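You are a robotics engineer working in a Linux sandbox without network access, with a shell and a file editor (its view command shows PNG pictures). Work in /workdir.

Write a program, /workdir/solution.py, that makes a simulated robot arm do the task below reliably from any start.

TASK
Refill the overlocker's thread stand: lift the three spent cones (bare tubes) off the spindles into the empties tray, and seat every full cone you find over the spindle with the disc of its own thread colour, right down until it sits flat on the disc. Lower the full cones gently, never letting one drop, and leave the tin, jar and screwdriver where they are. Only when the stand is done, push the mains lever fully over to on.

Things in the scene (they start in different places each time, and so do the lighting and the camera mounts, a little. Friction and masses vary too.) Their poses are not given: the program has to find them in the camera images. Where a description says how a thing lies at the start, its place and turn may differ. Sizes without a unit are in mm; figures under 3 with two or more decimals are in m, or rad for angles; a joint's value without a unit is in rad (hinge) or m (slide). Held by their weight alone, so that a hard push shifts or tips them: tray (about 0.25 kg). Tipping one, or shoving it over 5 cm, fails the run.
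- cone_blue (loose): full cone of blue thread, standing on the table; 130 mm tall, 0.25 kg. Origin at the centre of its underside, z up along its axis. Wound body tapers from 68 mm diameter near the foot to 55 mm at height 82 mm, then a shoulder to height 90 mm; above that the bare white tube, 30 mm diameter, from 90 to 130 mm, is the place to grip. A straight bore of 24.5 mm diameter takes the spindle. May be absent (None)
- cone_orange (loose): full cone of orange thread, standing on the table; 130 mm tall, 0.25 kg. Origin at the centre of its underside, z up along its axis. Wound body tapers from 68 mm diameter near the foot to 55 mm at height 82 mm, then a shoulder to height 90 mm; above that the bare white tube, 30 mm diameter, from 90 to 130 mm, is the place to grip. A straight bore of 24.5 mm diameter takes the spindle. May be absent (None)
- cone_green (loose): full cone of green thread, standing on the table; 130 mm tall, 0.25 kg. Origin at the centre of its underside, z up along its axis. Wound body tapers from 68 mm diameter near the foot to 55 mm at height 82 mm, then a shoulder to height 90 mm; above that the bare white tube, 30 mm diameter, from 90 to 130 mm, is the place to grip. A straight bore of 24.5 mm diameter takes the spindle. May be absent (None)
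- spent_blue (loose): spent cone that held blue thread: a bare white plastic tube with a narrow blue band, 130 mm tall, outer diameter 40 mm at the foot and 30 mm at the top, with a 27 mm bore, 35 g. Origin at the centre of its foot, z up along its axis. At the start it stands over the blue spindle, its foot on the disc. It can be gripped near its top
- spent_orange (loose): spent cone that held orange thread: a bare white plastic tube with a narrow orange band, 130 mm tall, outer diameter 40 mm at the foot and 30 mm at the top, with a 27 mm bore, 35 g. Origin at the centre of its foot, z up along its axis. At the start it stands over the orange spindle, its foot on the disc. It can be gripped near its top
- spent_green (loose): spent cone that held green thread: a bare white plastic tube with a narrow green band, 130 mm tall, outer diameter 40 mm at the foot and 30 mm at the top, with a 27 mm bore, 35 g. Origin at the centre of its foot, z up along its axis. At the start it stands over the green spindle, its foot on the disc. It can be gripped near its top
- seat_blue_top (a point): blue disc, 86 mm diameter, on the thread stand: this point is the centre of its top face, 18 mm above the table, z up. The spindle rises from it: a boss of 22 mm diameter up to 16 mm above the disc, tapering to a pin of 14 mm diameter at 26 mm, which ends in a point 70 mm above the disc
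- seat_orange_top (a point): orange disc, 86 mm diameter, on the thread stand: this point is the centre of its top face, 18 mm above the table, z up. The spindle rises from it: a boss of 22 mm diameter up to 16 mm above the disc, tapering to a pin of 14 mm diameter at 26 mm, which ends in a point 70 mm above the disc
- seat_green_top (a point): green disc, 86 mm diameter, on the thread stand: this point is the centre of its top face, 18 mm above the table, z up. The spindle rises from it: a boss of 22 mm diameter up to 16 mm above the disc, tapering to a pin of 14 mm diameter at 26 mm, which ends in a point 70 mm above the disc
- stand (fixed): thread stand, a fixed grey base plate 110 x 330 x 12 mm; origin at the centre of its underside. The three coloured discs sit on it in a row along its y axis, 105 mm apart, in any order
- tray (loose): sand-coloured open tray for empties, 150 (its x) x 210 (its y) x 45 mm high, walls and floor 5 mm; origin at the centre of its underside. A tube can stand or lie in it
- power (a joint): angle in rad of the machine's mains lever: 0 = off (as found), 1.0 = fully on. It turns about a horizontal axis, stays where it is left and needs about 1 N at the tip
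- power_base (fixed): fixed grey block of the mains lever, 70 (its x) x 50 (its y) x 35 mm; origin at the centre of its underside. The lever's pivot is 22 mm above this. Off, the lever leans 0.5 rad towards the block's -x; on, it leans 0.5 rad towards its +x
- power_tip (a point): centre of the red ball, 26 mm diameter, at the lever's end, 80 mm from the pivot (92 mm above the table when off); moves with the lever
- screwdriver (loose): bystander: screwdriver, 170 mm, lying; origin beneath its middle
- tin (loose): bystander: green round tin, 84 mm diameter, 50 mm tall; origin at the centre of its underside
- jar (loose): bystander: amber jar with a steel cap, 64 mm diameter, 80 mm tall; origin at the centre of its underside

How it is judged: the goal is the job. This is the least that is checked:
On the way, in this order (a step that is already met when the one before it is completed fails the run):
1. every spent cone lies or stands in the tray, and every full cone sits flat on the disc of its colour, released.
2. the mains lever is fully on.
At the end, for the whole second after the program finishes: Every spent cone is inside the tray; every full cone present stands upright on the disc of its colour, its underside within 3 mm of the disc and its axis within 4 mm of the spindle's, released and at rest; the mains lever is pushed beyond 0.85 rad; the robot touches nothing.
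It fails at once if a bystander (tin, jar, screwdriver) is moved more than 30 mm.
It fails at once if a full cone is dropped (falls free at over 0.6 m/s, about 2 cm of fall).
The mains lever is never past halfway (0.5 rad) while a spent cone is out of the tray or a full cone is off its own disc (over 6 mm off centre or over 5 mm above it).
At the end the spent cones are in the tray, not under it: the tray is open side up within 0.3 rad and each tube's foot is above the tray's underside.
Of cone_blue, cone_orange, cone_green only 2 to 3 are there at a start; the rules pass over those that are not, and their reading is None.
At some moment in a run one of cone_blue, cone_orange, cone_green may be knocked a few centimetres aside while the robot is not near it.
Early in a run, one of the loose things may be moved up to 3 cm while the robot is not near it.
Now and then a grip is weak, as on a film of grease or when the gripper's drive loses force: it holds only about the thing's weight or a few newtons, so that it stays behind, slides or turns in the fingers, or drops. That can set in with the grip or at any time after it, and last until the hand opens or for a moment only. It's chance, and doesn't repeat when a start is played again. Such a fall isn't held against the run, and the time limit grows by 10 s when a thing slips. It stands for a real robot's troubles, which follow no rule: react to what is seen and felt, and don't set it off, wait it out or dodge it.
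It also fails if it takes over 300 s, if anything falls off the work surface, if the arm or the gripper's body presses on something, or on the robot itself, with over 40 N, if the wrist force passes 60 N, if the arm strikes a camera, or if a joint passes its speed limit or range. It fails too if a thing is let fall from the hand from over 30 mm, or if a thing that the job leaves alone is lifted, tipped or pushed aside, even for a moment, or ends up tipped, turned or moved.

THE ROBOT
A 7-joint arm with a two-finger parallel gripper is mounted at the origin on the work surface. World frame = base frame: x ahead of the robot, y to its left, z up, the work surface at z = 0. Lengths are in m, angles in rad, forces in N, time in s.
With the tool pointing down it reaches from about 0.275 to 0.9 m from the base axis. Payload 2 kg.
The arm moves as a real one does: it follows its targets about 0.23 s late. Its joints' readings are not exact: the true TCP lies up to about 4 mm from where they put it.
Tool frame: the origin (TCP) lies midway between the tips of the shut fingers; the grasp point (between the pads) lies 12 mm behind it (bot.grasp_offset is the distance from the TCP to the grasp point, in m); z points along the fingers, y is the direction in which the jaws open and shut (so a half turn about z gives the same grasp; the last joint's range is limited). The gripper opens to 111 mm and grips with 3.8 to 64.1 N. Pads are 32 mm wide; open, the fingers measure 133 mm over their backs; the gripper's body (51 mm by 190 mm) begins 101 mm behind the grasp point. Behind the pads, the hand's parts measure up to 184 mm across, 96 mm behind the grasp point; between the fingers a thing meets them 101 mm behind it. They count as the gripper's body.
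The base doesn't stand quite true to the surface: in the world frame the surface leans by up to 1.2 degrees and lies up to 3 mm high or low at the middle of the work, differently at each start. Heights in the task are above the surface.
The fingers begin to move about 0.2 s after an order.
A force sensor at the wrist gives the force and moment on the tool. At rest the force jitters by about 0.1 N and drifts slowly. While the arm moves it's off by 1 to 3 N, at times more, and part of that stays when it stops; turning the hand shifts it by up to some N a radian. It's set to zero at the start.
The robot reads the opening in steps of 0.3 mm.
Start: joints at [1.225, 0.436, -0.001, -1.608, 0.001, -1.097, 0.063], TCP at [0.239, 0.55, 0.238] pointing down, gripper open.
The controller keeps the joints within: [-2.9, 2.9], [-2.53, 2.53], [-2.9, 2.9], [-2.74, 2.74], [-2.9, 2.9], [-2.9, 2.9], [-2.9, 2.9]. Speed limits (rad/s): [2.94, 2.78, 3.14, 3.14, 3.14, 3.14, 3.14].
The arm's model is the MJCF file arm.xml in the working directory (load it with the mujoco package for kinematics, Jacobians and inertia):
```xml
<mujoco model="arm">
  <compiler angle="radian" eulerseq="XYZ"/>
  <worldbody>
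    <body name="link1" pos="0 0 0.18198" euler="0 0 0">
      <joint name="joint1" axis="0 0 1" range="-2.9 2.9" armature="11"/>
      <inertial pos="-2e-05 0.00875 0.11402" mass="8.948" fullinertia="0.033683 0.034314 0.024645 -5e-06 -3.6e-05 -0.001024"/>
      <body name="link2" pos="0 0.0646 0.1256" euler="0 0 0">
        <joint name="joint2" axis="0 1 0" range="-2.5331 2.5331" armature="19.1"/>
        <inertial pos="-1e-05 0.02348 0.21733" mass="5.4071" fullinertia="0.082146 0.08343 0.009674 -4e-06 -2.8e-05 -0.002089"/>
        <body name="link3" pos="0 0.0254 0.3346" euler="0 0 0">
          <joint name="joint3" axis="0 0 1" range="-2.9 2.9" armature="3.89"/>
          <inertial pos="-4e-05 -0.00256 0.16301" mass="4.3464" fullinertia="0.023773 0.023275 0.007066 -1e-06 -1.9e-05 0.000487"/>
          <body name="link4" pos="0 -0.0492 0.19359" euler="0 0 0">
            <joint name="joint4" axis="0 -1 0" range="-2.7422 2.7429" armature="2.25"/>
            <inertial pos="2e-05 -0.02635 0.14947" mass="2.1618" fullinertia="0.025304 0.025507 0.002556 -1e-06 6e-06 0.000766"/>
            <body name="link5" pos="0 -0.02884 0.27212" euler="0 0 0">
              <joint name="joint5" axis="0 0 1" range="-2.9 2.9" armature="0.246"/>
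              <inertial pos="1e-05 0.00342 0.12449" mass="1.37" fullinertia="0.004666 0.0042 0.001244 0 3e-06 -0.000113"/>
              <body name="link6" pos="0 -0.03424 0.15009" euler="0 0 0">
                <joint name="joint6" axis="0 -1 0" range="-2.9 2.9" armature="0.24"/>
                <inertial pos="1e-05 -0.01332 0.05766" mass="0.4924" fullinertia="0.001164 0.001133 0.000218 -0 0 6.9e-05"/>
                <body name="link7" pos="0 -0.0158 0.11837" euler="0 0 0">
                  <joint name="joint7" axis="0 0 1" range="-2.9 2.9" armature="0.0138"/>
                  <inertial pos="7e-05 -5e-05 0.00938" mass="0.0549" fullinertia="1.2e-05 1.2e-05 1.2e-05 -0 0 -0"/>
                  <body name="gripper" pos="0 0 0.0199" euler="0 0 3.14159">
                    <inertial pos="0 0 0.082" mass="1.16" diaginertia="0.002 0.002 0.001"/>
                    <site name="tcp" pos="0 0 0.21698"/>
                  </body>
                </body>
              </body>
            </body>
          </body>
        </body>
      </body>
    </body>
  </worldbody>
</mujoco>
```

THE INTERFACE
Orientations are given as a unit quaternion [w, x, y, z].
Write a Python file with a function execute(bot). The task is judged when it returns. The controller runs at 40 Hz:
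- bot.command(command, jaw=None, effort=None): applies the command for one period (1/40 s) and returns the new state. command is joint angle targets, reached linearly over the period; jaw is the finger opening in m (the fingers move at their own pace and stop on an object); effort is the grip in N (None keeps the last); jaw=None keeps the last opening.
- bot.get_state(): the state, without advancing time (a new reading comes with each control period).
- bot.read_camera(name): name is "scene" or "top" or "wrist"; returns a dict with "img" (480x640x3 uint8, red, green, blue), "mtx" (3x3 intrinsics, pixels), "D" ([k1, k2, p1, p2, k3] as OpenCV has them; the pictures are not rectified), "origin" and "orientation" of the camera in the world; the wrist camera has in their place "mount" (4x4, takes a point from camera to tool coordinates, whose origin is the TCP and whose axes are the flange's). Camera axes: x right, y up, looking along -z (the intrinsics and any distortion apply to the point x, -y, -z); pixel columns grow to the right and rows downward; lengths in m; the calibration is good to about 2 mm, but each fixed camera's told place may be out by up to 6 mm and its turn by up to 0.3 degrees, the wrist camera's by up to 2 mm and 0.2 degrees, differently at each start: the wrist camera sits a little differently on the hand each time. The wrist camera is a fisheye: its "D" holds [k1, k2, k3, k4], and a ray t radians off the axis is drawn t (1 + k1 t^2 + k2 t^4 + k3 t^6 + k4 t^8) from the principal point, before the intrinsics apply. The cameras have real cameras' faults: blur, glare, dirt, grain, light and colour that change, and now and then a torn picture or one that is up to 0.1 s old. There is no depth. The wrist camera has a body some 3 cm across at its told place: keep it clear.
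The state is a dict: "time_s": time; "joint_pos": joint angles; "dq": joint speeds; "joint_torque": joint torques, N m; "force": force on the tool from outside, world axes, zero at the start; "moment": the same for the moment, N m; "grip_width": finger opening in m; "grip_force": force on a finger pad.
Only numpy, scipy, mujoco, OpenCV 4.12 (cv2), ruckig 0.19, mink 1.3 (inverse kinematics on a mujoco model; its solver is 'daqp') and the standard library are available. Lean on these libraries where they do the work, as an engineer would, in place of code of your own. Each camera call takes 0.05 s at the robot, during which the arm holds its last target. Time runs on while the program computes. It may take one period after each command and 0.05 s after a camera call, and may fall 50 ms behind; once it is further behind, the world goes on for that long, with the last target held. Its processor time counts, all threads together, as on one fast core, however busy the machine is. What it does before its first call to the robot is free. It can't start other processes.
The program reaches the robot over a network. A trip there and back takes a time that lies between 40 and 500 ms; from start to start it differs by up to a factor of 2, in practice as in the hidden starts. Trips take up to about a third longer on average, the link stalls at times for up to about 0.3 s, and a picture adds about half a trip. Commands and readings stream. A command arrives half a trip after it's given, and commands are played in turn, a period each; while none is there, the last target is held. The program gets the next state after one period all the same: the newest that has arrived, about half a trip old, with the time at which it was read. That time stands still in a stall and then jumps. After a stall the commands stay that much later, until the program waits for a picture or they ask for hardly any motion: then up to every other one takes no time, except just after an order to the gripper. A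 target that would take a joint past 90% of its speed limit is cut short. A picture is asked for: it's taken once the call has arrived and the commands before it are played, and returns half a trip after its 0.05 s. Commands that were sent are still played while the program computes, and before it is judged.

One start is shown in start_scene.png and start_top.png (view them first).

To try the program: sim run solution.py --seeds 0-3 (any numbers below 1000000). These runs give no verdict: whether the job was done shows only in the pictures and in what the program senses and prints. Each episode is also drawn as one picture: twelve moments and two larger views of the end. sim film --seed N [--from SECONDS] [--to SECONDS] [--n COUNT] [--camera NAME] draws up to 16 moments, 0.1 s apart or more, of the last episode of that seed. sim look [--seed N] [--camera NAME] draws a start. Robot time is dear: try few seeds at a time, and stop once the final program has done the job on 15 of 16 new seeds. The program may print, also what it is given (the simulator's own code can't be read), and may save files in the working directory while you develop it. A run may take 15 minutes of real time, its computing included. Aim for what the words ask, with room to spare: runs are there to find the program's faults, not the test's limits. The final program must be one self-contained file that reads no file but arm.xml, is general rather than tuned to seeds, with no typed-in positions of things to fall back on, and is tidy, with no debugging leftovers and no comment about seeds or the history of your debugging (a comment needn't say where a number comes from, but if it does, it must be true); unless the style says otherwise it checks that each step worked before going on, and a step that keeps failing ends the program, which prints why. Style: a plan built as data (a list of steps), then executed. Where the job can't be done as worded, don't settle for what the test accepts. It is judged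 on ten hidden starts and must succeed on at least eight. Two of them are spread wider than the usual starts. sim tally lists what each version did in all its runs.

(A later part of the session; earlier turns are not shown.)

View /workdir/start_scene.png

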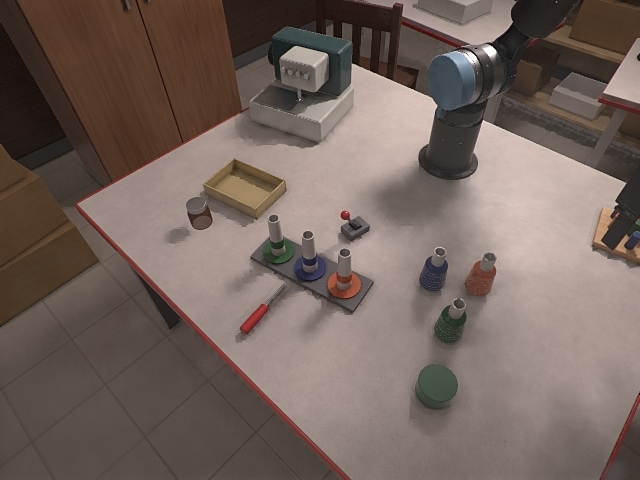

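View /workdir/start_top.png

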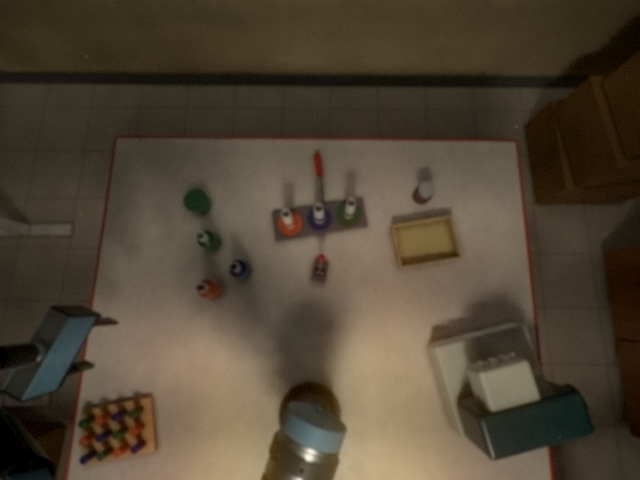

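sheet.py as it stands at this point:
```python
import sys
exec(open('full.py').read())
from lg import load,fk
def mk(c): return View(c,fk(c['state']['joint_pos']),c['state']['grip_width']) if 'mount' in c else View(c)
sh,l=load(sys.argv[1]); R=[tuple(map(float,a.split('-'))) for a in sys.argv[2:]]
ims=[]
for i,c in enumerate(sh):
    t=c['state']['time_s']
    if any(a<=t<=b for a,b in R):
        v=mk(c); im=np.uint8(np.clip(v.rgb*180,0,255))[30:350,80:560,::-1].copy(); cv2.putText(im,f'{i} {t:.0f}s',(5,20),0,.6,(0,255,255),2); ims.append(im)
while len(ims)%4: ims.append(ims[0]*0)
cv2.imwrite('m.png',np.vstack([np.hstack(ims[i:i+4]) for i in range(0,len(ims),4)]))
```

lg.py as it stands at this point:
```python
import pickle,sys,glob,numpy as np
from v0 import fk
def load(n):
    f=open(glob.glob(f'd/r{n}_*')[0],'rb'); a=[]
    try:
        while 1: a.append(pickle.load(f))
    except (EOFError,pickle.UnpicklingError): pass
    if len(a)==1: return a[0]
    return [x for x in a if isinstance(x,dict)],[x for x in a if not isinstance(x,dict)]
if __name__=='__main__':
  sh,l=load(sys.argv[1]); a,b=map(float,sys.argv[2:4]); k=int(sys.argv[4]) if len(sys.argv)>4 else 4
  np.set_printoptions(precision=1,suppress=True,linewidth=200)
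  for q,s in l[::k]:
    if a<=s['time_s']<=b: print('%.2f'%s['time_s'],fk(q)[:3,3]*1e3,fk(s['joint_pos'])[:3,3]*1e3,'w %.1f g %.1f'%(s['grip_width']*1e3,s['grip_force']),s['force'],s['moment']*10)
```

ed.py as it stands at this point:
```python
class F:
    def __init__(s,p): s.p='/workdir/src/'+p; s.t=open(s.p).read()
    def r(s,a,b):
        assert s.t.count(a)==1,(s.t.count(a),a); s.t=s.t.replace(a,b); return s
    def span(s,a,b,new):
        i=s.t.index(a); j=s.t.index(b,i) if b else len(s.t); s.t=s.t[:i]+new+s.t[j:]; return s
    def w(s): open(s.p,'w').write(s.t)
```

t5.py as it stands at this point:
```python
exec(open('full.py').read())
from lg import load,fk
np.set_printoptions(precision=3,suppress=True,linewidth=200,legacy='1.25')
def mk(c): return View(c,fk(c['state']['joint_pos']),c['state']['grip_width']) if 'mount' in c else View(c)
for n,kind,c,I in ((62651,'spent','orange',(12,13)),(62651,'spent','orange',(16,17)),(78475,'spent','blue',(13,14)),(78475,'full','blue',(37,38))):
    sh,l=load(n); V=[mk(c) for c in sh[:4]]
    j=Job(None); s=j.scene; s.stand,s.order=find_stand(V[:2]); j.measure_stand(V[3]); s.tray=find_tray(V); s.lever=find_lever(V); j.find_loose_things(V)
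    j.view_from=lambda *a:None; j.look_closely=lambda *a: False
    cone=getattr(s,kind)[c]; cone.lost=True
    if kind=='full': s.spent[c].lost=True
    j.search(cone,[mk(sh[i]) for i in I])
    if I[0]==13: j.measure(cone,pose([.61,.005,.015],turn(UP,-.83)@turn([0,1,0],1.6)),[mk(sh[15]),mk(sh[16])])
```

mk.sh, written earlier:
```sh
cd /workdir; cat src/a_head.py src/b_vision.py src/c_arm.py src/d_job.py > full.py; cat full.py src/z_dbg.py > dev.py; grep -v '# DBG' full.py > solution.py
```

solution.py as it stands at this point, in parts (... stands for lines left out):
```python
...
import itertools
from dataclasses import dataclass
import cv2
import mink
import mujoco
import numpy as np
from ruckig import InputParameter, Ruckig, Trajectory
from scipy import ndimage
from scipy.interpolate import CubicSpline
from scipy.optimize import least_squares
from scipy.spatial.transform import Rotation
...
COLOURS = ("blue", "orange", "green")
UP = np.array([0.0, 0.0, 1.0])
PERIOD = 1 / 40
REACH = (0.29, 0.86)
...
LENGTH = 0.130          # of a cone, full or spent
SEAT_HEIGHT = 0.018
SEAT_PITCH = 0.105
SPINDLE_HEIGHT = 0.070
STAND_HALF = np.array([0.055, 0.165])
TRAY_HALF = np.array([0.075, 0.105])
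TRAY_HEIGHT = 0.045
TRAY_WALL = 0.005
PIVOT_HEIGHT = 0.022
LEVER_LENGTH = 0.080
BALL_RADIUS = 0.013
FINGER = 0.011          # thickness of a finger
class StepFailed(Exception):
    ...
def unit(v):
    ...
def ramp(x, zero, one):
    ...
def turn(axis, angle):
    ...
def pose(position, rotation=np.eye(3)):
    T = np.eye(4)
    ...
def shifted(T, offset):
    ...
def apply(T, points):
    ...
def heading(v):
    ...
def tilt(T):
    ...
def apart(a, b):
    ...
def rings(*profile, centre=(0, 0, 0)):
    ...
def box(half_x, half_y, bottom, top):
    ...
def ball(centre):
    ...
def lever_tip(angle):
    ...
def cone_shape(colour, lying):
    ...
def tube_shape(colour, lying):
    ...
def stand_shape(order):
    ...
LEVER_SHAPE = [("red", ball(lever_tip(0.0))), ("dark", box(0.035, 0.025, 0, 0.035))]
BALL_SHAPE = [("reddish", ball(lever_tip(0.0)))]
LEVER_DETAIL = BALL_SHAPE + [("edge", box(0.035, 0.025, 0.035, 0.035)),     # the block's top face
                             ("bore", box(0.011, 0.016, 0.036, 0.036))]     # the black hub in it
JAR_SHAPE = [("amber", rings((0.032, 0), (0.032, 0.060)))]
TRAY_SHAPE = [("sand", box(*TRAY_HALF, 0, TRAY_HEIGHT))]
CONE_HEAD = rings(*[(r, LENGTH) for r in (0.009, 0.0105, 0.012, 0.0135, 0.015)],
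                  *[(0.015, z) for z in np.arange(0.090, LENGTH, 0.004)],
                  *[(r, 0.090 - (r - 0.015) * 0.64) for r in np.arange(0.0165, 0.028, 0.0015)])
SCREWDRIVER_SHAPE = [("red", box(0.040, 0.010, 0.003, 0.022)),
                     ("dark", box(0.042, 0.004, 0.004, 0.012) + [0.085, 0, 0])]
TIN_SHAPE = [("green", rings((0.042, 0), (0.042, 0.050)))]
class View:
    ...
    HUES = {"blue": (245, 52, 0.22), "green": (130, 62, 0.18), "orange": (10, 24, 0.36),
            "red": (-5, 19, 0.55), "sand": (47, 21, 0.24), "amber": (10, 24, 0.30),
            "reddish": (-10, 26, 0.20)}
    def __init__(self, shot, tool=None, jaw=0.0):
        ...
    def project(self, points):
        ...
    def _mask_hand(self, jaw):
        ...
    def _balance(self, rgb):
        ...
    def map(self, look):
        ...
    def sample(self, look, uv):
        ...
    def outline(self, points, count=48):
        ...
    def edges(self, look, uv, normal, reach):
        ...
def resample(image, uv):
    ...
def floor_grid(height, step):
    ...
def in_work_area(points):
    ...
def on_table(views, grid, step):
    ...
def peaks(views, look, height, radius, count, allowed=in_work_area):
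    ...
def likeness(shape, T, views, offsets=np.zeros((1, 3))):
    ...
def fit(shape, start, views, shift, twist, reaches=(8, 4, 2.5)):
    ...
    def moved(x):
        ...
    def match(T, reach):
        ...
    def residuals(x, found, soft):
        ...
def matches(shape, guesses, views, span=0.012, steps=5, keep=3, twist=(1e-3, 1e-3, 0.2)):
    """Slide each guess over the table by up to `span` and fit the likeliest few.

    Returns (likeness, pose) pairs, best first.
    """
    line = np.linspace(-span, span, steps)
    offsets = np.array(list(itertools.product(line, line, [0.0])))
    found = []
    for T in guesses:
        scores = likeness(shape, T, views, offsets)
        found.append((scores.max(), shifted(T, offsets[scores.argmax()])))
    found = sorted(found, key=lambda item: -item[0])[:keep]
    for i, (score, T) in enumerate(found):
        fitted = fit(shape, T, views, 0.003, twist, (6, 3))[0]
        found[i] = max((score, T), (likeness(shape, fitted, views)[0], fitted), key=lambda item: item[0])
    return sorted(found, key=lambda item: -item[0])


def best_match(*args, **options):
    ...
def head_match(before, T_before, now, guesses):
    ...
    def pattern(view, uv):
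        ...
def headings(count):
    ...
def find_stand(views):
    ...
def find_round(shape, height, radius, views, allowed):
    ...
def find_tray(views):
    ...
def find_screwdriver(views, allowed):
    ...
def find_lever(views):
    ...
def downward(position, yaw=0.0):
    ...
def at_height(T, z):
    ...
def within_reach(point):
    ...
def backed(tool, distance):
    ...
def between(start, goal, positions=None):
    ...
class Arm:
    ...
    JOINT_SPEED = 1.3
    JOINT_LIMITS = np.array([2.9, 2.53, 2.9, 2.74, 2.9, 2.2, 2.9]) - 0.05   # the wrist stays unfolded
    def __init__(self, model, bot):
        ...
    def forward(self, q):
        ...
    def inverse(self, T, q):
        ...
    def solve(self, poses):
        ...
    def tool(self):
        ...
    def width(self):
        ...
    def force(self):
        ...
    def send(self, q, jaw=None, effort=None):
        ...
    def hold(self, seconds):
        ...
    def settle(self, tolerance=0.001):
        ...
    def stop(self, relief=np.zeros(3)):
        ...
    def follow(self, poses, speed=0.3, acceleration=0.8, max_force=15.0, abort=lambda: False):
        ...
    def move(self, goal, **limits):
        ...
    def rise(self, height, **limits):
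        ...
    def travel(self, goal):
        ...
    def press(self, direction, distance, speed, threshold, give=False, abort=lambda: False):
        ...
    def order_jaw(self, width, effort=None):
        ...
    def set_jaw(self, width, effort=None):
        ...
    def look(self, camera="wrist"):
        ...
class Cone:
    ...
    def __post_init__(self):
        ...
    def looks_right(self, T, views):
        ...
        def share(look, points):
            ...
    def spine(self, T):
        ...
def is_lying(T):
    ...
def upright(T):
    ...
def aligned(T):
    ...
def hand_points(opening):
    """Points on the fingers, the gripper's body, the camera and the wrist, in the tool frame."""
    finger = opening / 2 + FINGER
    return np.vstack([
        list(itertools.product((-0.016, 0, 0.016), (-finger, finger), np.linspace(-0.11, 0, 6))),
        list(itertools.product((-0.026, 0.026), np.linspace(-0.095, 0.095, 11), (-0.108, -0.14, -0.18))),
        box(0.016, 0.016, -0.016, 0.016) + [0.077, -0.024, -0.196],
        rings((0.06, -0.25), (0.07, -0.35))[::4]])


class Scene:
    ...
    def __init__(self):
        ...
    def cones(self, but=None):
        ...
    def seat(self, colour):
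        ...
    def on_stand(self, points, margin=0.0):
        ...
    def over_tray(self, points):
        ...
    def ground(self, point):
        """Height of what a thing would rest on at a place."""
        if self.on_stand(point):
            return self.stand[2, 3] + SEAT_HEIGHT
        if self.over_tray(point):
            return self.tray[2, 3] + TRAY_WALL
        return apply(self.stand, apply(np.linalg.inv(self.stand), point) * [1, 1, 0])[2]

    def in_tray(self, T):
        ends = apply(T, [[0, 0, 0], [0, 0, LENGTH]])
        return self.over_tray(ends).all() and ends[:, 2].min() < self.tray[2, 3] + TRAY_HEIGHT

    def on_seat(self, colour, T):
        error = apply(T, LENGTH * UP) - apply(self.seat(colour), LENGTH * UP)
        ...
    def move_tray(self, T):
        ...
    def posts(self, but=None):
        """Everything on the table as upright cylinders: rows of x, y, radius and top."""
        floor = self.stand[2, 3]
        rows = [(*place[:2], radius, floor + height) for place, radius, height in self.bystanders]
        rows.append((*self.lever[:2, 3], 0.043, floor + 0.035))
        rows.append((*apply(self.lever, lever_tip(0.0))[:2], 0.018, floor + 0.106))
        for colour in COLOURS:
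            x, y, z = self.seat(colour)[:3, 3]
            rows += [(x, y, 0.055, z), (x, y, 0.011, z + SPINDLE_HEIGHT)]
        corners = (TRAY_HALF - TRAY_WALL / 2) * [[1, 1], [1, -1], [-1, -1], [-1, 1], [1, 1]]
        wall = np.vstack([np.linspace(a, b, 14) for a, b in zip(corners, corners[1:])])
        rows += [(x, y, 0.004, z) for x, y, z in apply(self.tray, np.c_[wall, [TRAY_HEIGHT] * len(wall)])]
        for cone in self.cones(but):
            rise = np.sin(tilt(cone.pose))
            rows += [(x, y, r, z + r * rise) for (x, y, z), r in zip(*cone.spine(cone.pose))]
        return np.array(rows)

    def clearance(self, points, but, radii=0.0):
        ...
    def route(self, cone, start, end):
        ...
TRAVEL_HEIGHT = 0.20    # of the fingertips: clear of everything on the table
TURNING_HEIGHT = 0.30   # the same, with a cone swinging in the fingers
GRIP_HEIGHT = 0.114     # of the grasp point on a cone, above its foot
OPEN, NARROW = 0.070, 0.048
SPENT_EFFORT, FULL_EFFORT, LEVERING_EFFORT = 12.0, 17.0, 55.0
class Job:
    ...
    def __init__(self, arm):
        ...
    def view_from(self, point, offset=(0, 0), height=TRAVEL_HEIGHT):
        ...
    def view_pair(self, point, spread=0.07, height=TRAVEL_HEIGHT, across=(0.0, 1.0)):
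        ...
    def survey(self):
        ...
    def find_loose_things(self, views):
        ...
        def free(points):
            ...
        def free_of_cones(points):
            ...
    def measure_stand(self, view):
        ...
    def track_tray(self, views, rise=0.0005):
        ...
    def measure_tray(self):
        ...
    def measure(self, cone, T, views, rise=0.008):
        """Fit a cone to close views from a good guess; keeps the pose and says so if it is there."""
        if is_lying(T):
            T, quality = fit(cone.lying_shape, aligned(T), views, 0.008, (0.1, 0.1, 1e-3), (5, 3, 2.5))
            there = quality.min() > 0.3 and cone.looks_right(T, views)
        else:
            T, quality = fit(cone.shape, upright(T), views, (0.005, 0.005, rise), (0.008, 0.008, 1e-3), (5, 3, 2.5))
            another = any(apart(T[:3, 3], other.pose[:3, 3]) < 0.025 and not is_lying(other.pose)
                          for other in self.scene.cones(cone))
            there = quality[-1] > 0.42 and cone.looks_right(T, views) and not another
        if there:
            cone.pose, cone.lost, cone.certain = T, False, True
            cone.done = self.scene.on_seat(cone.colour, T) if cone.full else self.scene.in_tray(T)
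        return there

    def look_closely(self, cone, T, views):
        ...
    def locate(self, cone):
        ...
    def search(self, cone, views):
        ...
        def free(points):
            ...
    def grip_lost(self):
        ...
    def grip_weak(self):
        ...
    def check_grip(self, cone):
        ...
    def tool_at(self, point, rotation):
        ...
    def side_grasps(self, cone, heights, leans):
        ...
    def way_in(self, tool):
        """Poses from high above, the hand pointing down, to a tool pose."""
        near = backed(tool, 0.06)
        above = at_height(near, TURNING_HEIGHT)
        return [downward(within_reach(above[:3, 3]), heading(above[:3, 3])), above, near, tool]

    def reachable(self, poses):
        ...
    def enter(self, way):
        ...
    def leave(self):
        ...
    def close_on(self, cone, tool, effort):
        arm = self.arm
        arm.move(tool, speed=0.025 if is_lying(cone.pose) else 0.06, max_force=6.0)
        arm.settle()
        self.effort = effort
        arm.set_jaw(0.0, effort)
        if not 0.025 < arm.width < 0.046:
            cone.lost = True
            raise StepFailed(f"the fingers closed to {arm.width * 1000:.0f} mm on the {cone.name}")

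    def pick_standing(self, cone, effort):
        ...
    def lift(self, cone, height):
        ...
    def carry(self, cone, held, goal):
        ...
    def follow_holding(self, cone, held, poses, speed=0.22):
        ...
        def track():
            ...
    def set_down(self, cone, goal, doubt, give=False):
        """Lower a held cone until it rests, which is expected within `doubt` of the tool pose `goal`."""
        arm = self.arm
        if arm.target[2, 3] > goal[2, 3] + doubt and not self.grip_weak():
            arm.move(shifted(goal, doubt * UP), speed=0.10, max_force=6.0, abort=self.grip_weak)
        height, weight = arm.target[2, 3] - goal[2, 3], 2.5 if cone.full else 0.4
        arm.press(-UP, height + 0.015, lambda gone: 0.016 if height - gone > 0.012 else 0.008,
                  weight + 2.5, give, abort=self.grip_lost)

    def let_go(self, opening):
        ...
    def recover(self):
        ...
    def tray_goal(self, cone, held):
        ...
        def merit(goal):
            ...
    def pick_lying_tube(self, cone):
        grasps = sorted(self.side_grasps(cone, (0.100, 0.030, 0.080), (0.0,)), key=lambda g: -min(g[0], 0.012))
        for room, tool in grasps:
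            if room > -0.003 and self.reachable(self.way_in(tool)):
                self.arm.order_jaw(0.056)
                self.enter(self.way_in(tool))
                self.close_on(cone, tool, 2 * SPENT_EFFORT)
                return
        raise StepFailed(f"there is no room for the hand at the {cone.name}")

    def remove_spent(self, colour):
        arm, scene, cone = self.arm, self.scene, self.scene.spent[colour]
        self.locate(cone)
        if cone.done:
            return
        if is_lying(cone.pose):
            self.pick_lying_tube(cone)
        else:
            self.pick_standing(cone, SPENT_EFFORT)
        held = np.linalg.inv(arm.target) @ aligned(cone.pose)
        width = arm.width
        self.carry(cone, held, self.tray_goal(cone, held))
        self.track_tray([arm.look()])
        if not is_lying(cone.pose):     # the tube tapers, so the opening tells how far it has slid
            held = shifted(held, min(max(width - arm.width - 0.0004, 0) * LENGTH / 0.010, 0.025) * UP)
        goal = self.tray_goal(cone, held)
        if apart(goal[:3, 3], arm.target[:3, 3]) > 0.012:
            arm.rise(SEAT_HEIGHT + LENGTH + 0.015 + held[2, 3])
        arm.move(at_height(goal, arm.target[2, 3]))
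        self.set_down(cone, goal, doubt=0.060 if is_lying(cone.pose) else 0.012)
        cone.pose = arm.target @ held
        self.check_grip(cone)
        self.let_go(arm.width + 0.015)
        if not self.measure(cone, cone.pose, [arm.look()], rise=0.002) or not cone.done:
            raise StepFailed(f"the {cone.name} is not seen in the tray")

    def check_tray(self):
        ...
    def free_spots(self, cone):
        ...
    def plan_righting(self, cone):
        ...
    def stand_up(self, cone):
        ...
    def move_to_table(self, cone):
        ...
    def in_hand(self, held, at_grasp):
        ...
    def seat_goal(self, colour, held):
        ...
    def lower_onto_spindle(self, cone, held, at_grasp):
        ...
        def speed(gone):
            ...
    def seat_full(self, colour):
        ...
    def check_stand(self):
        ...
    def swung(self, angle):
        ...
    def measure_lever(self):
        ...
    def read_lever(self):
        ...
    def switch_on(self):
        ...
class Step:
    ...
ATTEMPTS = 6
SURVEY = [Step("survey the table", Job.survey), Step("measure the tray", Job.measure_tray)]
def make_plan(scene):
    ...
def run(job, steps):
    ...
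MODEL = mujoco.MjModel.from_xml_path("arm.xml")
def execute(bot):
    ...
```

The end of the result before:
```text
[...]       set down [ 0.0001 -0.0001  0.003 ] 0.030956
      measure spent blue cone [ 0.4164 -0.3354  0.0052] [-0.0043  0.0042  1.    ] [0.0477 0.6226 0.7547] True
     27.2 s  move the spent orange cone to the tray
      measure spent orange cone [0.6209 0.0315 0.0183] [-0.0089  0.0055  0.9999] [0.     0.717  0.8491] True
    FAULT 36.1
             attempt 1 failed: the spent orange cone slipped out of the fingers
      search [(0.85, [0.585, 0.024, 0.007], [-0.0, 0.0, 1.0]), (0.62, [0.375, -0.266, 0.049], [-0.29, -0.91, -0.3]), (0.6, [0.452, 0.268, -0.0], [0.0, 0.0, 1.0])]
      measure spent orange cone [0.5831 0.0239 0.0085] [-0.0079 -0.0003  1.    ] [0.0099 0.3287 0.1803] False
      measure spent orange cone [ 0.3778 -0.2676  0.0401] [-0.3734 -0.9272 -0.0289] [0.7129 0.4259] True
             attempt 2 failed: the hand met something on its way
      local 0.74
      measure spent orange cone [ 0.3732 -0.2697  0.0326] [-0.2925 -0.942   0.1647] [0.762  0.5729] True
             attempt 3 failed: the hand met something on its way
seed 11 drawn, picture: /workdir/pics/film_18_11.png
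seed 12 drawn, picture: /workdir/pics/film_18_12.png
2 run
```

```bash
cd /workdir; python sheet.py 19482 38-80; cp m.png m1.png; python lg.py 19482 55 81 8 | awk '{print}' | grep -v 'w 69.9' | tail -75
```

View /workdir/m1.png

View /workdir/pics/film_18_12.png

```text
60.40 [ 366.6 -295.4   42.1] [ 366.6 -295.4   50.1] w 55.9 g 0.0 [-0.4  0.4  0.1] [-0.1 -0.3 -0.1]
60.60 [ 366.6 -295.4   37.1] [ 366.6 -295.4   45.1] w 55.9 g 0.0 [0.1 0.  0.2] [-0.  -0.2 -0.1]
60.80 [ 366.6 -295.4   32.1] [ 366.6 -295.4   40.2] w 55.9 g 0.0 [-0.2  0.4 -0. ] [-0.  -0.1  0. ]
60.99 [ 366.6 -295.4   27.8] [ 366.6 -295.4   35.4] w 55.9 g 0.7 [-0.5  0.7  1.6] [-0.3 -0.7  0. ]
61.20 [ 366.8 -295.6   34.7] [ 370.3 -298.4   33.4] w 55.9 g 29.6 [-7.5  7.7 58.5] [ -6.3 -19.6   1.7]
61.40 [ 366.8 -295.6   34.7] [ 369.2 -297.6   34.3] w 55.9 g 11.2 [-3.5  3.  22.3] [-2.3 -6.3  0.5]
61.60 [ 366.8 -295.6   34.7] [ 368.1 -296.8   34.5] w 55.9 g 8.4 [-2.6  2.3 16.5] [-1.4 -4.3  0.2]
61.80 [ 366.8 -295.6   34.7] [ 368.  -296.7   34.6] w 55.9 g 7.9 [-2.5  2.1 15.5] [-1.4 -4.1  0.5]
62.00 [ 366.8 -295.6   34.7] [ 367.9 -296.7   34.6] w 55.9 g 7.8 [-2.4  2.1 15.4] [-1.5 -4.1  0.3]
62.20 [ 366.8 -295.6   34.7] [ 367.9 -296.7   34.6] w 55.9 g 7.8 [-2.4  2.1 15.4] [-1.3 -4.   0.3]
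62.40 [ 366.8 -295.6   34.7] [ 367.9 -296.7   34.6] w 55.9 g 7.8 [-2.5  2.1 15.3] [-1.3 -4.   0.3]
62.60 [ 366.8 -295.6   34.7] [ 367.9 -296.7   34.6] w 55.9 g 7.8 [-2.4  2.1 15.4] [-1.3 -4.   0.3]
62.69 [ 366.8 -295.6   34.7] [ 367.9 -296.7   34.6] w 55.9 g 7.8 [-2.4  2.2 15.3] [-1.3 -3.9  0.4]
62.99 [ 366.8 -295.6   34.7] [ 367.9 -296.7   34.6] w 55.9 g 7.8 [-2.3  2.  15.3] [-1.3 -4.   0.5]
63.20 [ 366.8 -295.6   34.7] [ 367.9 -296.7   34.6] w 55.9 g 7.8 [-2.4  2.1 15.2] [-1.2 -4.1  0.3]
63.40 [ 366.8 -295.6   34.7] [ 367.9 -296.7   34.6] w 55.9 g 7.8 [-2.4  2.2 15.3] [-1.4 -4.   0.3]
63.59 [ 366.8 -295.6   34.8] [ 367.9 -296.7   34.6] w 55.9 g 7.8 [-2.4  2.2 15.4] [-1.3 -4.1  0.3]
63.79 [ 366.8 -295.6   46.5] [ 367.9 -296.7   34.6] w 55.9 g 7.8 [-2.4  2.  15.4] [-1.2 -4.   0.4]
63.99 [ 366.6 -295.5   74.9] [ 366.1 -295.4   36.6] w 55.9 g 0.0 [-0.3  0.4 -0.4] [-0.2 -0.5 -0. ]
64.20 [ 366.6 -295.4   87.6] [ 365.8 -295.1   57.1] w 55.9 g 0.0 [ 0.5 -0.  -0.2] [-0.2 -0.   0.1]
64.39 [ 366.6 -295.4   89.3] [ 367.8 -296.4   80.4] w 55.9 g 0.0 [1.  0.1 0.7] [-0.   0.1  0. ]
64.60 [ 366.6 -295.4  111.7] [ 366.6 -295.4   86.5] w 55.9 g 0.0 [-0.   0.3 -0.1] [-0.  -0.1 -0. ]
64.80 [ 366.6 -295.4  151. ] [ 365.4 -294.6   95.6] w 55.9 g 0.0 [-0.4  0.4 -0.5] [-0.2 -0.3  0. ]
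65.00 [ 366.6 -295.4  191. ] [ 366.5 -295.4  126.5] w 55.9 g 0.0 [-0.2  0.3 -0.6] [ 0.2 -0.  -0. ]
65.20 [ 366.6 -295.4  231. ] [ 367.1 -295.8  165.3] w 55.9 g 0.0 [-0.   0.2 -0.4] [-0.1 -0.   0.1]
65.39 [ 366.6 -295.4  270.8] [ 367.1 -295.8  203.3] w 55.9 g 0.0 [ 0.2 -0.2 -0.5] [ 0.1 -0.2 -0. ]
65.59 [ 366.6 -295.4  297.1] [ 367.1 -295.8  243.3] w 55.9 g 0.0 [ 0.5 -0.2 -0.8] [ 0.1 -0.   0.1]
65.80 [ 366.6 -295.4  300. ] [ 367.3 -295.9  280.7] w 55.9 g 0.0 [-0.1  0.6  0.8] [-0.2 -0.3 -0. ]
65.99 [ 366.6 -295.4  300. ] [ 366.9 -295.7  296.2] w 55.9 g 0.0 [0.1 0.4 0.8] [-0.2 -0.   0.2]
66.20 [ 366.6 -295.4  300. ] [ 366.3 -295.2  298.5] w 55.9 g 0.0 [0.1 0.4 0.2] [-0.3 -0.2  0.1]
66.40 [ 366.6 -295.4  300. ] [ 366.5 -295.2  299.2] w 55.9 g 0.0 [-0.4  0.2 -0.1] [-0.3 -0.2 -0. ]
66.59 [ 366.6 -295.4  300. ] [ 366.4 -295.1  299.4] w 55.9 g 0.0 [-0.3  0.2  0.4] [-0.1 -0.2  0. ]
66.80 [ 366.6 -295.4  300. ] [ 366.4 -295.1  299.4] w 55.9 g 0.0 [-0.5  0.4  0.4] [-0.1 -0.3  0.1]
67.00 [ 366.6 -295.4  300. ] [ 366.4 -295.1  299.4] w 55.9 g 0.0 [-0.4  0.7  0.5] [-0.1 -0.2  0.1]
67.20 [ 366.6 -295.4  300. ] [ 366.4 -295.1  299.4] w 55.9 g 0.0 [-0.5  0.2 -0.9] [-0.2 -0.2  0.2]
67.40 [ 366.6 -295.4  300. ] [ 366.4 -295.1  299.4] w 55.9 g 0.0 [-0.7  0.3  0.3] [-0.1 -0.4  0.3]
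67.60 [ 363.6 -294.6  297. ] [ 366.4 -295.1  299.4] w 55.9 g 0.0 [-0.3  0.5 -0.1] [-0.3 -0.1  0.3]
67.80 [ 347.2 -290.   280.4] [ 366.3 -295.1  299.5] w 68.2 g 0.0 [0.2 0.6 0.4] [-0.3 -0.4  0.2]
73.72 [ 327.7 -334.7  199.3] [ 327.6 -334.6  175.2] w 62.5 g 0.0 [-0.4  0.3  0.1] [-0.  -0.2  0.2]
73.92 [ 327.7 -334.7  247.1] [ 326.9 -334.1  184.2] w 56.2 g 0.0 [-0.7  0.2 -0.8] [-0.1 -0.2  0.2]
74.12 [ 327.7 -334.7  288. ] [ 327.7 -334.8  219.1] w 55.9 g 0.0 [-0.8  0.1 -0.8] [-0.2 -0.2  0.4]
74.32 [ 327.7 -334.7  299.9] [ 328.7 -335.6  264.3] w 55.9 g 0.0 [-0.3  0.2  0.9] [-0.2 -0.4  0.4]
74.52 [ 328.  -334.8  300. ] [ 328.6 -335.5  292.2] w 55.9 g 0.0 [-0.3  0.6  0.9] [-0.2 -0.1  0.3]
74.72 [ 330.8 -336.1  300. ] [ 327.7 -334.7  297.8] w 55.9 g 0.0 [-0.7  0.6  0. ] [-0.2 -0.2  0.4]
74.92 [ 336.7 -338.9  300. ] [ 329.  -335.2  299.8] w 55.9 g 0.0 [-0.6  0.4  0.6] [ 0.3 -0.2  0.3]
75.12 [ 343.7 -342.1  300. ] [ 333.1 -337.   300.5] w 55.9 g 0.0 [-0.2 -0.  -0.1] [ 0.2 -0.2  0.2]
75.32 [ 348.4 -344.3  300. ] [ 339.5 -340.   300.3] w 55.9 g 0.0 [-0.2  0.7  0.4] [-0.1 -0.3  0.3]
75.51 [ 349.8 -345.   300. ] [ 345.2 -342.7  300.1] w 55.9 g 0.0 [-0.2  0.1 -0.1] [-0.  -0.3  0.1]
75.72 [ 349.8 -345.   300. ] [ 348.7 -344.2  300.1] w 55.9 g 0.0 [-0.4  0.1 -0.1] [-0.  -0.4  0.1]
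75.92 [ 349.8 -345.1  300. ] [ 349.6 -344.7  300.1] w 55.9 g 0.0 [-0.6  0.4 -0.1] [-0.2 -0.2  0.2]
76.12 [ 349.8 -345.1  300. ] [ 349.8 -344.9  300.1] w 55.9 g 0.0 [-0.8  0.5  0.2] [-0.2 -0.2  0.3]
76.32 [ 349.8 -345.1  300. ] [ 349.8 -344.9  300.1] w 55.9 g 0.0 [-0.7  0.3 -0.2] [-0.  -0.2  0.2]
76.52 [ 349.8 -345.1  300. ] [ 349.8 -344.9  300.1] w 55.9 g 0.0 [-0.2  0.2  0.3] [-0.1 -0.4  0.1]
76.72 [ 349.8 -345.1  300. ] [ 349.8 -344.9  300.1] w 55.9 g 0.0 [-0.2  0.6 -0.3] [-0.1 -0.   0.2]
76.91 [ 349.8 -345.1  300. ] [ 349.8 -344.9  300.1] w 55.9 g 0.0 [-0.7  0.4  0.3] [-0.2 -0.2  0.1]
77.11 [ 349.8 -345.1  299.7] [ 349.8 -344.9  300.1] w 55.9 g 0.0 [-0.5  0.3  0.3] [-0.2 -0.3 -0. ]
77.32 [ 349.8 -345.1  284.4] [ 349.8 -344.9  300.1] w 55.9 g 0.0 [-0.6  0.5  0.2] [-0.2 -0.3  0.2]
77.51 [ 349.8 -345.1  246.7] [ 350.6 -345.6  295.4] w 55.9 g 0.0 [ 0.2 -0.1  0.5] [-0.1  0.1  0.1]
77.72 [ 349.8 -345.1  206.7] [ 350.3 -345.3  268.1] w 55.9 g 0.0 [0.3 0.5 1. ] [-0.2 -0.3  0. ]
77.91 [ 349.8 -345.1  166.7] [ 350.1 -345.2  232.1] w 55.9 g 0.0 [-0.3  0.5  0.5] [-0.1  0.   0. ]
78.12 [ 349.8 -345.1  126.8] [ 350.1 -345.2  190.9] w 55.9 g 0.0 [-0.3  0.2  0.2] [-0.1 -0.1 -0.1]
78.32 [ 349.8 -345.1   98.3] [ 350.1 -345.2  151.1] w 55.9 g 0.0 [-0.4  0.8 -0.3] [-0.  -0.2 -0. ]
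78.52 [ 349.8 -345.1   94.3] [ 349.4 -344.6  114.6] w 55.9 g 0.0 [-1.1 -0.   0.1] [-0.  -0.4 -0.1]
78.72 [ 349.7 -345.    90.5] [ 349.2 -344.4   97.6] w 55.9 g 0.0 [-0.5  0.3 -0.7] [-0.  -0.   0.1]
78.91 [ 349.7 -345.    85.5] [ 350.4 -345.4   94.8] w 55.9 g 0.0 [-0.2  0.3  0.4] [-0.  -0.2 -0. ]
79.12 [ 349.7 -345.    80.5] [ 350.  -345.1   89.1] w 55.9 g 0.0 [-0.5 -0.1 -0.1] [ 0.1 -0.2 -0.1]
79.31 [ 349.7 -345.    75.5] [ 349.8 -344.9   84. ] w 55.9 g 0.0 [-0.4  0.8 -0.1] [-0.2 -0.2  0.1]
79.52 [ 349.7 -345.    70.6] [ 349.8 -344.9   78.8] w 55.9 g 0.0 [-0.3  0.2  0.2] [-0.  -0.1 -0.1]
79.71 [ 349.7 -345.    65.6] [ 349.8 -344.9   74. ] w 55.9 g 0.0 [-0.6  0.2 -0. ] [-0.1 -0.2 -0. ]
79.90 [ 349.7 -345.    60.6] [ 349.7 -344.9   69.2] w 55.9 g 0.0 [0.1 0.4 0.2] [-0.1 -0.1  0.2]
80.11 [ 349.7 -345.    55.6] [ 349.6 -345.    64.1] w 55.9 g 0.0 [-0.1 -0.3  0.2] [ 0.1 -0.2 -0. ]
80.32 [ 349.7 -345.    50.6] [ 349.7 -345.1   59.4] w 55.9 g 0.0 [-0.2  0.1 -0.1] [-0.1 -0.2 -0. ]
80.52 [ 349.7 -345.    45.6] [ 349.7 -345.    54.5] w 55.9 g 0.0 [-0.4 -0.3 -0.3] [ 0.1 -0.  -0.2]
80.72 [ 349.7 -345.    40.6] [ 349.7 -345.    49.5] w 55.9 g 0.0 [-0.7 -0.1  0. ] [-0.  -0.3 -0.1]
80.91 [ 349.6 -345.    46. ] [ 349.6 -345.1   45.7] w 55.9 g 26.0 [ 0.5  7.5 52.2] [18.5 16.1 -2.2]
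```

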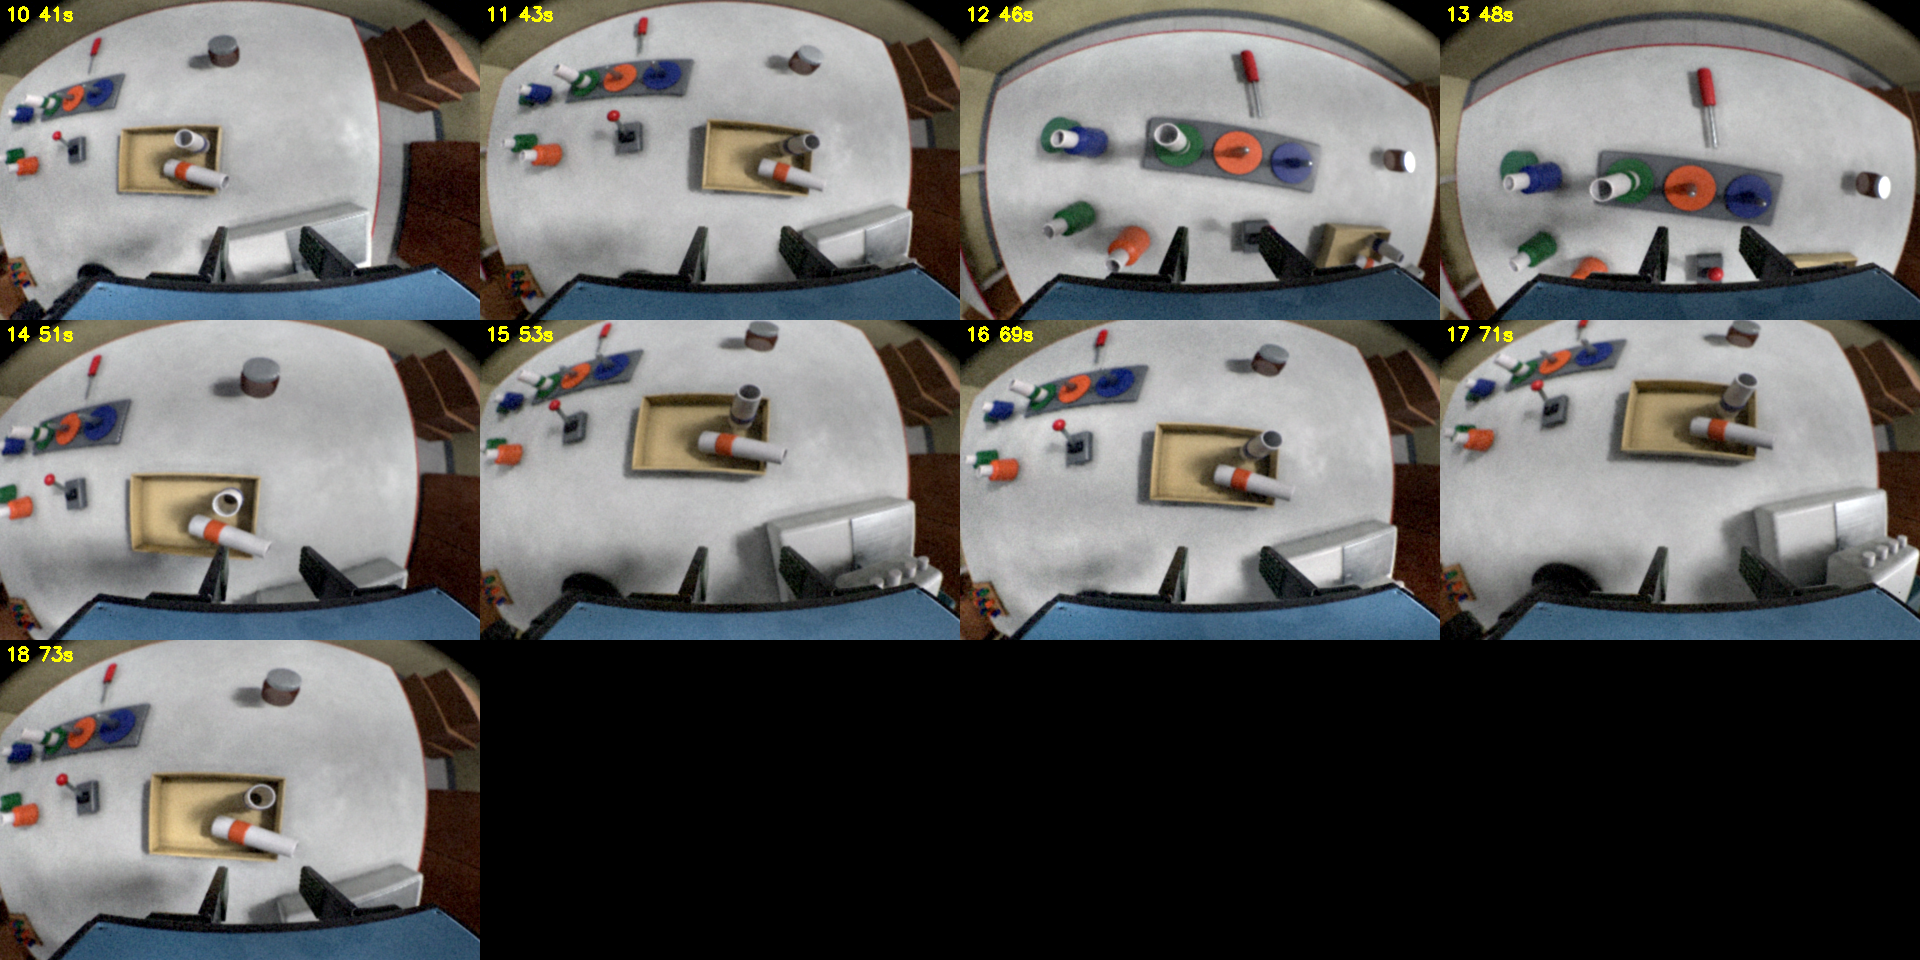

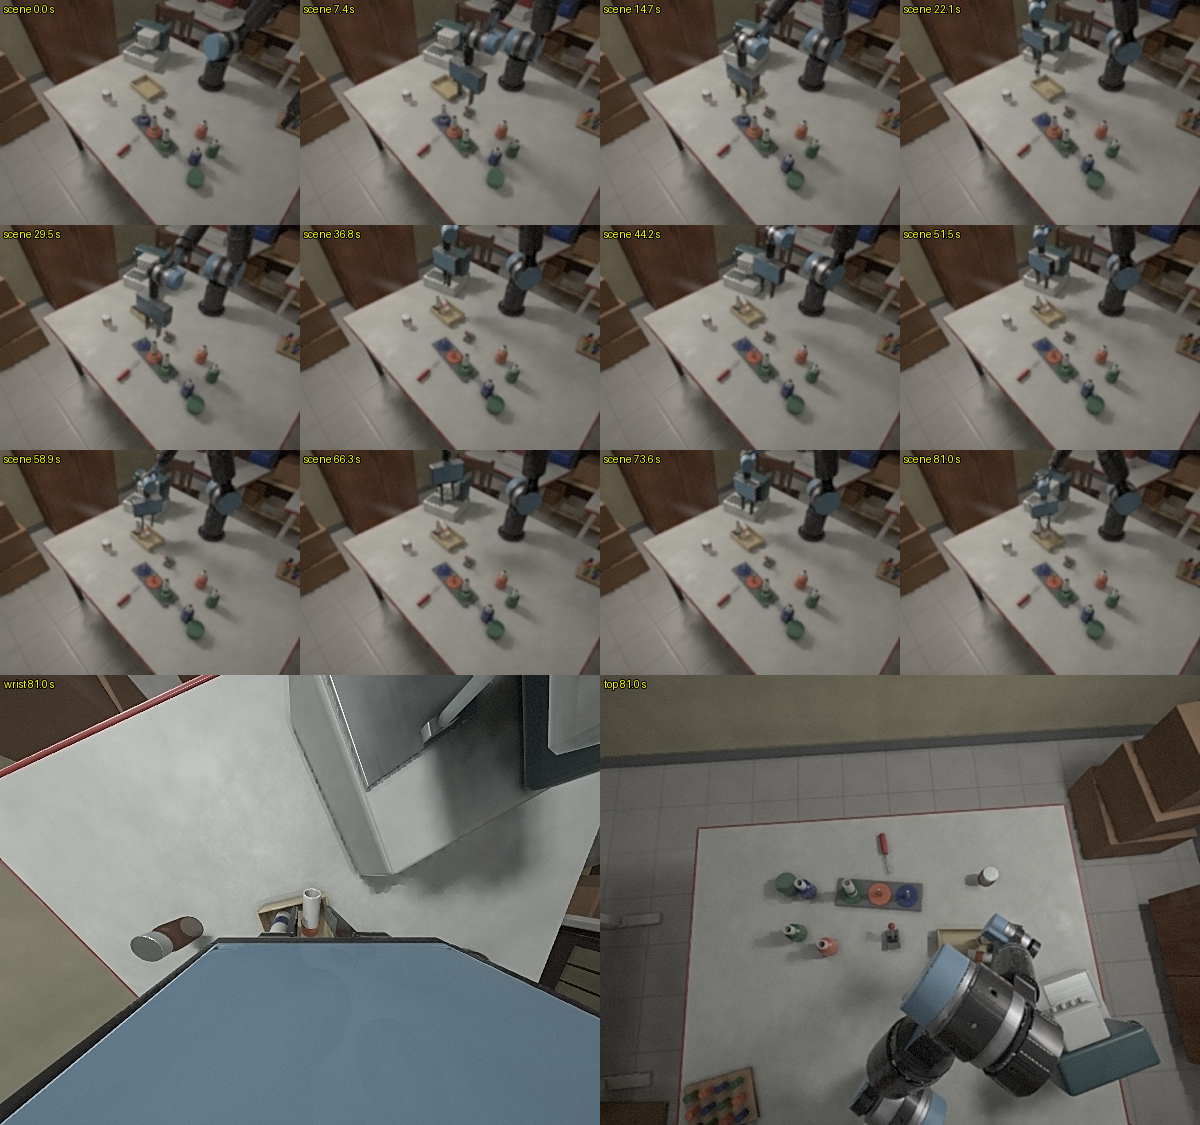

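```bash
cd /workdir; python - <<'E'
from ed import F
f=F('d_job.py')
f.r("(-finger, finger), np.linspace(-0.11, 0, 6))","across, np.linspace(-0.11, 0, 6))").r("itertools.product((-0.016, 0, 0.016), across","itertools.product(np.linspace(-0.016, 0.016, 5), across")
f.r("    finger = opening / 2 + FINGER\n","    across = np.outer((-1, 1), opening / 2 + np.array([0, 0.5, 1]) * FINGER).ravel()\n")
f.r("np.linspace(a, b, 14)","np.linspace(a, b, 26)")
f.r('''            T, quality = fit(cone.lying_shape, aligned(T), views, 0.008, (0.1, 0.1, 1e-3), (5, 3, 2.5))
''','''            T, quality = max((fit(cone.lying_shape, start, views, 0.008, (0.1, 0.1, 1e-3), (7, 4, 2.5))
                              for start in self.scene.leanings(cone, T)), key=lambda item: item[1].sum())
''')
f.r('''    def in_tray(self, T):''','''    def leanings(self, cone, T):
        """A lying cone's pose, and the like ones with either end propped up on something."""
        middle = cone.shape[0][1][:, 2].mean()
        centre, poses = apply(T, middle * UP), [aligned(T)]
        for rise in (-cone.taper, 0.2, 0.4, -0.3):
            R = turn(UP, heading(T[:3, 2])) @ turn([0, 1, 0], np.pi / 2 - rise)
            points, radii = cone.spine(pose(centre - middle * R[:, 2], R))
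            lowest = np.argmin(points[:, 2] - radii)
            sink = points[lowest, 2] - radii[lowest] - self.ground(points[lowest])
            poses.append(pose(points[0] - sink * UP, R))
        return poses

    def in_tray(self, T):''')
f.r("key=lambda item: -item[0])\n        print(\"  search\"","key=lambda item: 1.5 * apart(item[1][:3, 3], cone.pose[:3, 3]) - item[0])\n        print(\"  search\"")
f.r('''        arm.move(tool, speed=0.025 if is_lying(cone.pose) else 0.06, max_force=6.0)
        arm.settle()
''','''        if is_lying(cone.pose):     # low among other things, so feel the way
            arm.press(tool[:3, 2], np.linalg.norm((tool - arm.target)[:3, 3]), lambda gone: 0.012, 4.0)
            if np.linalg.norm((tool - arm.target)[:3, 3]) > 0.005:
                raise StepFailed(f"the fingers do not get down to the {cone.name}")
        else:
            arm.move(tool, speed=0.06, max_force=6.0)
        arm.settle()
''')
f.r("near = backed(tool, 0.06)","near = backed(tool, 0.055)")
f.r("0.016 if height - gone > 0.012","0.014 if height - gone > 0.012")
f.r("(0.100, 0.030, 0.080), (0.0,)","(0.100, 0.030, 0.115, 0.080, 0.055), (0.0,)")
f.r("arm, scene, cone = self.arm, self.scene, self.scene.spent[colour]","arm, cone = self.arm, self.scene.spent[colour]")
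f.w()
E
sh mk.sh; python -m pyflakes solution.py; cat > t5.py <<'E'
exec(open('full.py').read())
from lg import load,fk
import time
np.set_printoptions(precision=3,suppress=True,linewidth=200,legacy='1.25')
def mk(c): return View(c,fk(c['state']['joint_pos']),c['state']['grip_width']) if 'mount' in c else View(c)
sh,l=load(19482); V=[mk(c) for c in sh[:19]]
j=Job(None); s=j.scene; s.stand,s.order=find_stand(V[:2]); j.measure_stand(V[3]); s.tray=find_tray(V[:4]); j.track_tray(V[4:6],.01); s.lever=find_lever(V[:4]); j.find_loose_things(V[:4])
s.spent['blue'].pose=pose([.4164,-.3354,.0052])
class A: 
    class bot: grasp_offset=.0115
j.arm=A
c=s.spent['orange']
for vs in (V[14:16],V[17:19]):
    t=time.time();j.measure(c,pose([.375,-.266,.049],turn(UP,-1.88)@turn([0,1,0],1.87)),vs); print(time.time()-t)
    print([(round(r,4),T[:3,3]) for r,T in j.side_grasps(c,(0.100, 0.030, 0.115, 0.080, 0.055),(0,))[::2]])
E
python t5.py | tail -6;  (cat dev.py src/drop.py; echo 'DROPS={2:(.10,12,.04)}') > f1.py;  sim run f1.py --seeds 12 | cut -c1-250 | grep -v -e '  tray' -e '  stand' -e held
```

```text
  measure spent orange cone [ 0.371 -0.276  0.023] [-0.252 -0.874  0.416] [0.635 0.809] True
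0.39565467834472656
[(0.0093, array([ 0.345, -0.363,  0.053])), (-0.0037, array([ 0.363, -0.302,  0.024])), (0.0156, array([ 0.342, -0.376,  0.059])), (0.001, array([ 0.35 , -0.346,  0.044])), (-0.0012, array([ 0.357, -0.324,  0.034]))]
  measure spent orange cone [ 0.371 -0.275  0.022] [-0.253 -0.877  0.407] [0.65  0.798] True
0.4885885715484619
[(0.0081, array([ 0.345, -0.363,  0.051])), (-0.0043, array([ 0.363, -0.302,  0.023])), (0.0142, array([ 0.342, -0.376,  0.058])), (-0.0, array([ 0.35 , -0.346,  0.043])), (-0.0011, array([ 0.357, -0.324,  0.033]))]
seed 12: ran (192.38 s, 3.21 s of it while the program computed)
  peaks (forces smoothed over 0.04 s; joint_speed as a share of its limit): {'wrist_N': 40.0, 'joint_speed': 0.42}
  printed:
    log d/r38048_.pkl
      0.0 s  survey the table
      survey blue 0.68 [ 0.5974  0.3061 -0.002 ]
      survey orange 0.71 [0.4366 0.229  0.0003]
      survey green 0.68 [ 0.4934  0.3413 -0.0002]
      jar 0.15803631498345438
      bystanders [[0.677, 0.372, -0.001], [0.861, 0.006, 0.005], [0.711, -0.003, 0.005], [0.655, -0.395, -0.003]] tray [ 0.3913 -0.2715 -0.0033] lever [0.4478 0.0048 0.0017]
      5.9 s  measure the tray
     11.6 s  move the spent blue cone to the tray
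      measure spent blue cone [ 0.6053 -0.0717  0.0186] [-0.0063  0.0012  1.    ] [0.1197 0.6226 0.8679] True
      grasp 0.031 12.0 [-0.365   0.326   1.4649]
      set down [ 0.     -0.0001  0.0032] 0.030956
      measure spent blue cone [ 0.4173 -0.3353  0.0056] [-0.0086  0.0038  1.    ] [0.1486 0.6604 0.7358] True
     27.3 s  move the spent orange cone to the tray
      measure spent orange cone [0.621  0.0314 0.0182] [-0.01    0.0057  0.9999] [0.     0.7547 0.8491] True
      grasp 0.031 12.0 [-0.5313  0.0884  0.6422]
    FAULT 36.15
             attempt 1 failed: the spent orange cone slipped out of the fingers
      search [(0.69, [0.371, -0.276, 0.022], [-0.25, -0.94, 0.23]), (0.68, [0.37, -0.276, 0.022], [-0.24, -0.95, 0.22]), (0.93, [0.586, 0.027, 0.005], [-0.0, 0.0, 1.0]), (0.62, [0.452, 0.268, -0.0], [0.0, 0.0, 1.0])]
      measure spent orange cone [ 0.3699 -0.2793  0.0226] [-0.2272 -0.8748  0.4279] [0.6254 0.8285] True
      grasp 0.0312 23.9 [-0.3484  0.5314  0.2909]
      set down [ 0.     -0.0001  0.0051] 0.03124
      measure spent orange cone [ 0.3506 -0.3511  0.0186] [ 0.0889  0.9938 -0.0672] [0.5283 0.6604] False
             attempt 2 failed: the spent orange cone is not seen in the tray
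      local 0.92
      measure spent orange cone [ 0.3509 -0.3402  0.0309] [ 0.103   0.9861 -0.1301] [0.9505 0.7624] True
     84.7 s  move the spent green cone to the tray
      measure spent green cone [0.6357 0.1348 0.0181] [-0.0043  0.0061  1.    ] [0.1385 0.6226 0.8868] True
      grasp 0.031 12.0 [-0.3259  0.3529  0.9725]
      set down [ 0.0002 -0.0002  0.0036] 0.030956
      measure spent green cone [ 0.4206 -0.2731  0.0053] [-0.0065 -0.0002  1.    ] [0.2502 0.566  0.7547] True
    102.9 s  check the tray
      measure spent blue cone [ 0.4178 -0.3344  0.0054] [-0.0024  0.0005  1.    ] [0.0066 0.6733 0.9505] True
      measure spent orange cone [ 0.3513 -0.3396  0.0309] [ 0.093   0.9898 -0.1076] [0.6686 0.8515] True
      measure spent green cone [ 0.4218 -0.2723  0.0065] [-0.0071 -0.0001  1.    ] [0.0872 0.7921 0.8812] True
    107.1 s  seat the full blue cone
      local 0.83
      measure full blue cone [ 0.6543  0.3039 -0.003 ] [-0.0055 -0.0021  1.    ] [0.6103 0.9208] True
      grasp 0.0295 17.0 [-0.1559  0.4876  1.4721]
      in hand 0.97 [0.025 0.3  ] 0.97
      seated [-0.0001 -0.     -0.0001]
      measure full blue cone [ 0.6056 -0.0712  0.0191] [-0.002   0.0007  1.    ] [0.2222 0.7925] True
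    129.2 s  seat the full orange cone
      local 0.89
      measure full orange cone [ 0.435   0.2283 -0.0056] [-0.0017  0.0017  1.    ] [0.7426 0.9109] True
      grasp 0.0295 17.0 [-0.6398  1.0481  1.6328]
      in hand 0.95 [-0.     0.025] 0.96
      seated [-0.     -0.0001 -0.0004]
      measure full orange cone [0.6208 0.0332 0.0192] [-0.0031  0.0008  1.    ] [0.2485 0.7736] True
    150.1 s  seat the full green cone
      local 0.84
      measure full green cone [ 0.493   0.3414 -0.0067] [-0.0026 -0.0025  1.    ] [0.7769 0.901 ] True
      grasp 0.0295 17.0 [0.0321 0.104  1.2608]
      in hand 0.94 [-0.002  0.05 ] 0.95
      seated [-0.0003 -0.0005 -0.0025]
      measure full green cone [0.6363 0.1358 0.0181] [-0.0026  0.0015  1.    ] [0.2155 0.7547] True
    170.7 s  check the stand
      measure full blue cone [ 0.6063 -0.0704  0.0201] [-0.0013 -0.0047  1.    ] [0.2837 0.9505] True
      measure full orange cone [0.6213 0.0348 0.0192] [-0.0029 -0.0117  0.9999] [0.2857 0.9505] True
      measure full green cone [0.6367 0.1363 0.0178] [-0.0027  0.0002  1.    ] [0.2885 0.8713] True
    174.9 s  measure the mains lever
      lever [ 0.445  -0.007  -0.0025] -3.1167568789171343 -3.1134181442660167 [0.9505 0.7563 0.73  ]
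    178.9 s  push the mains lever to on
      pushed -0.0008784175116088903
      angle 1.0 0.025000000000000022 0.9993779202235202
    191.0 s  done
seed 12 drawn, picture: /workdir/pics/film_19_12.png
1 run
```

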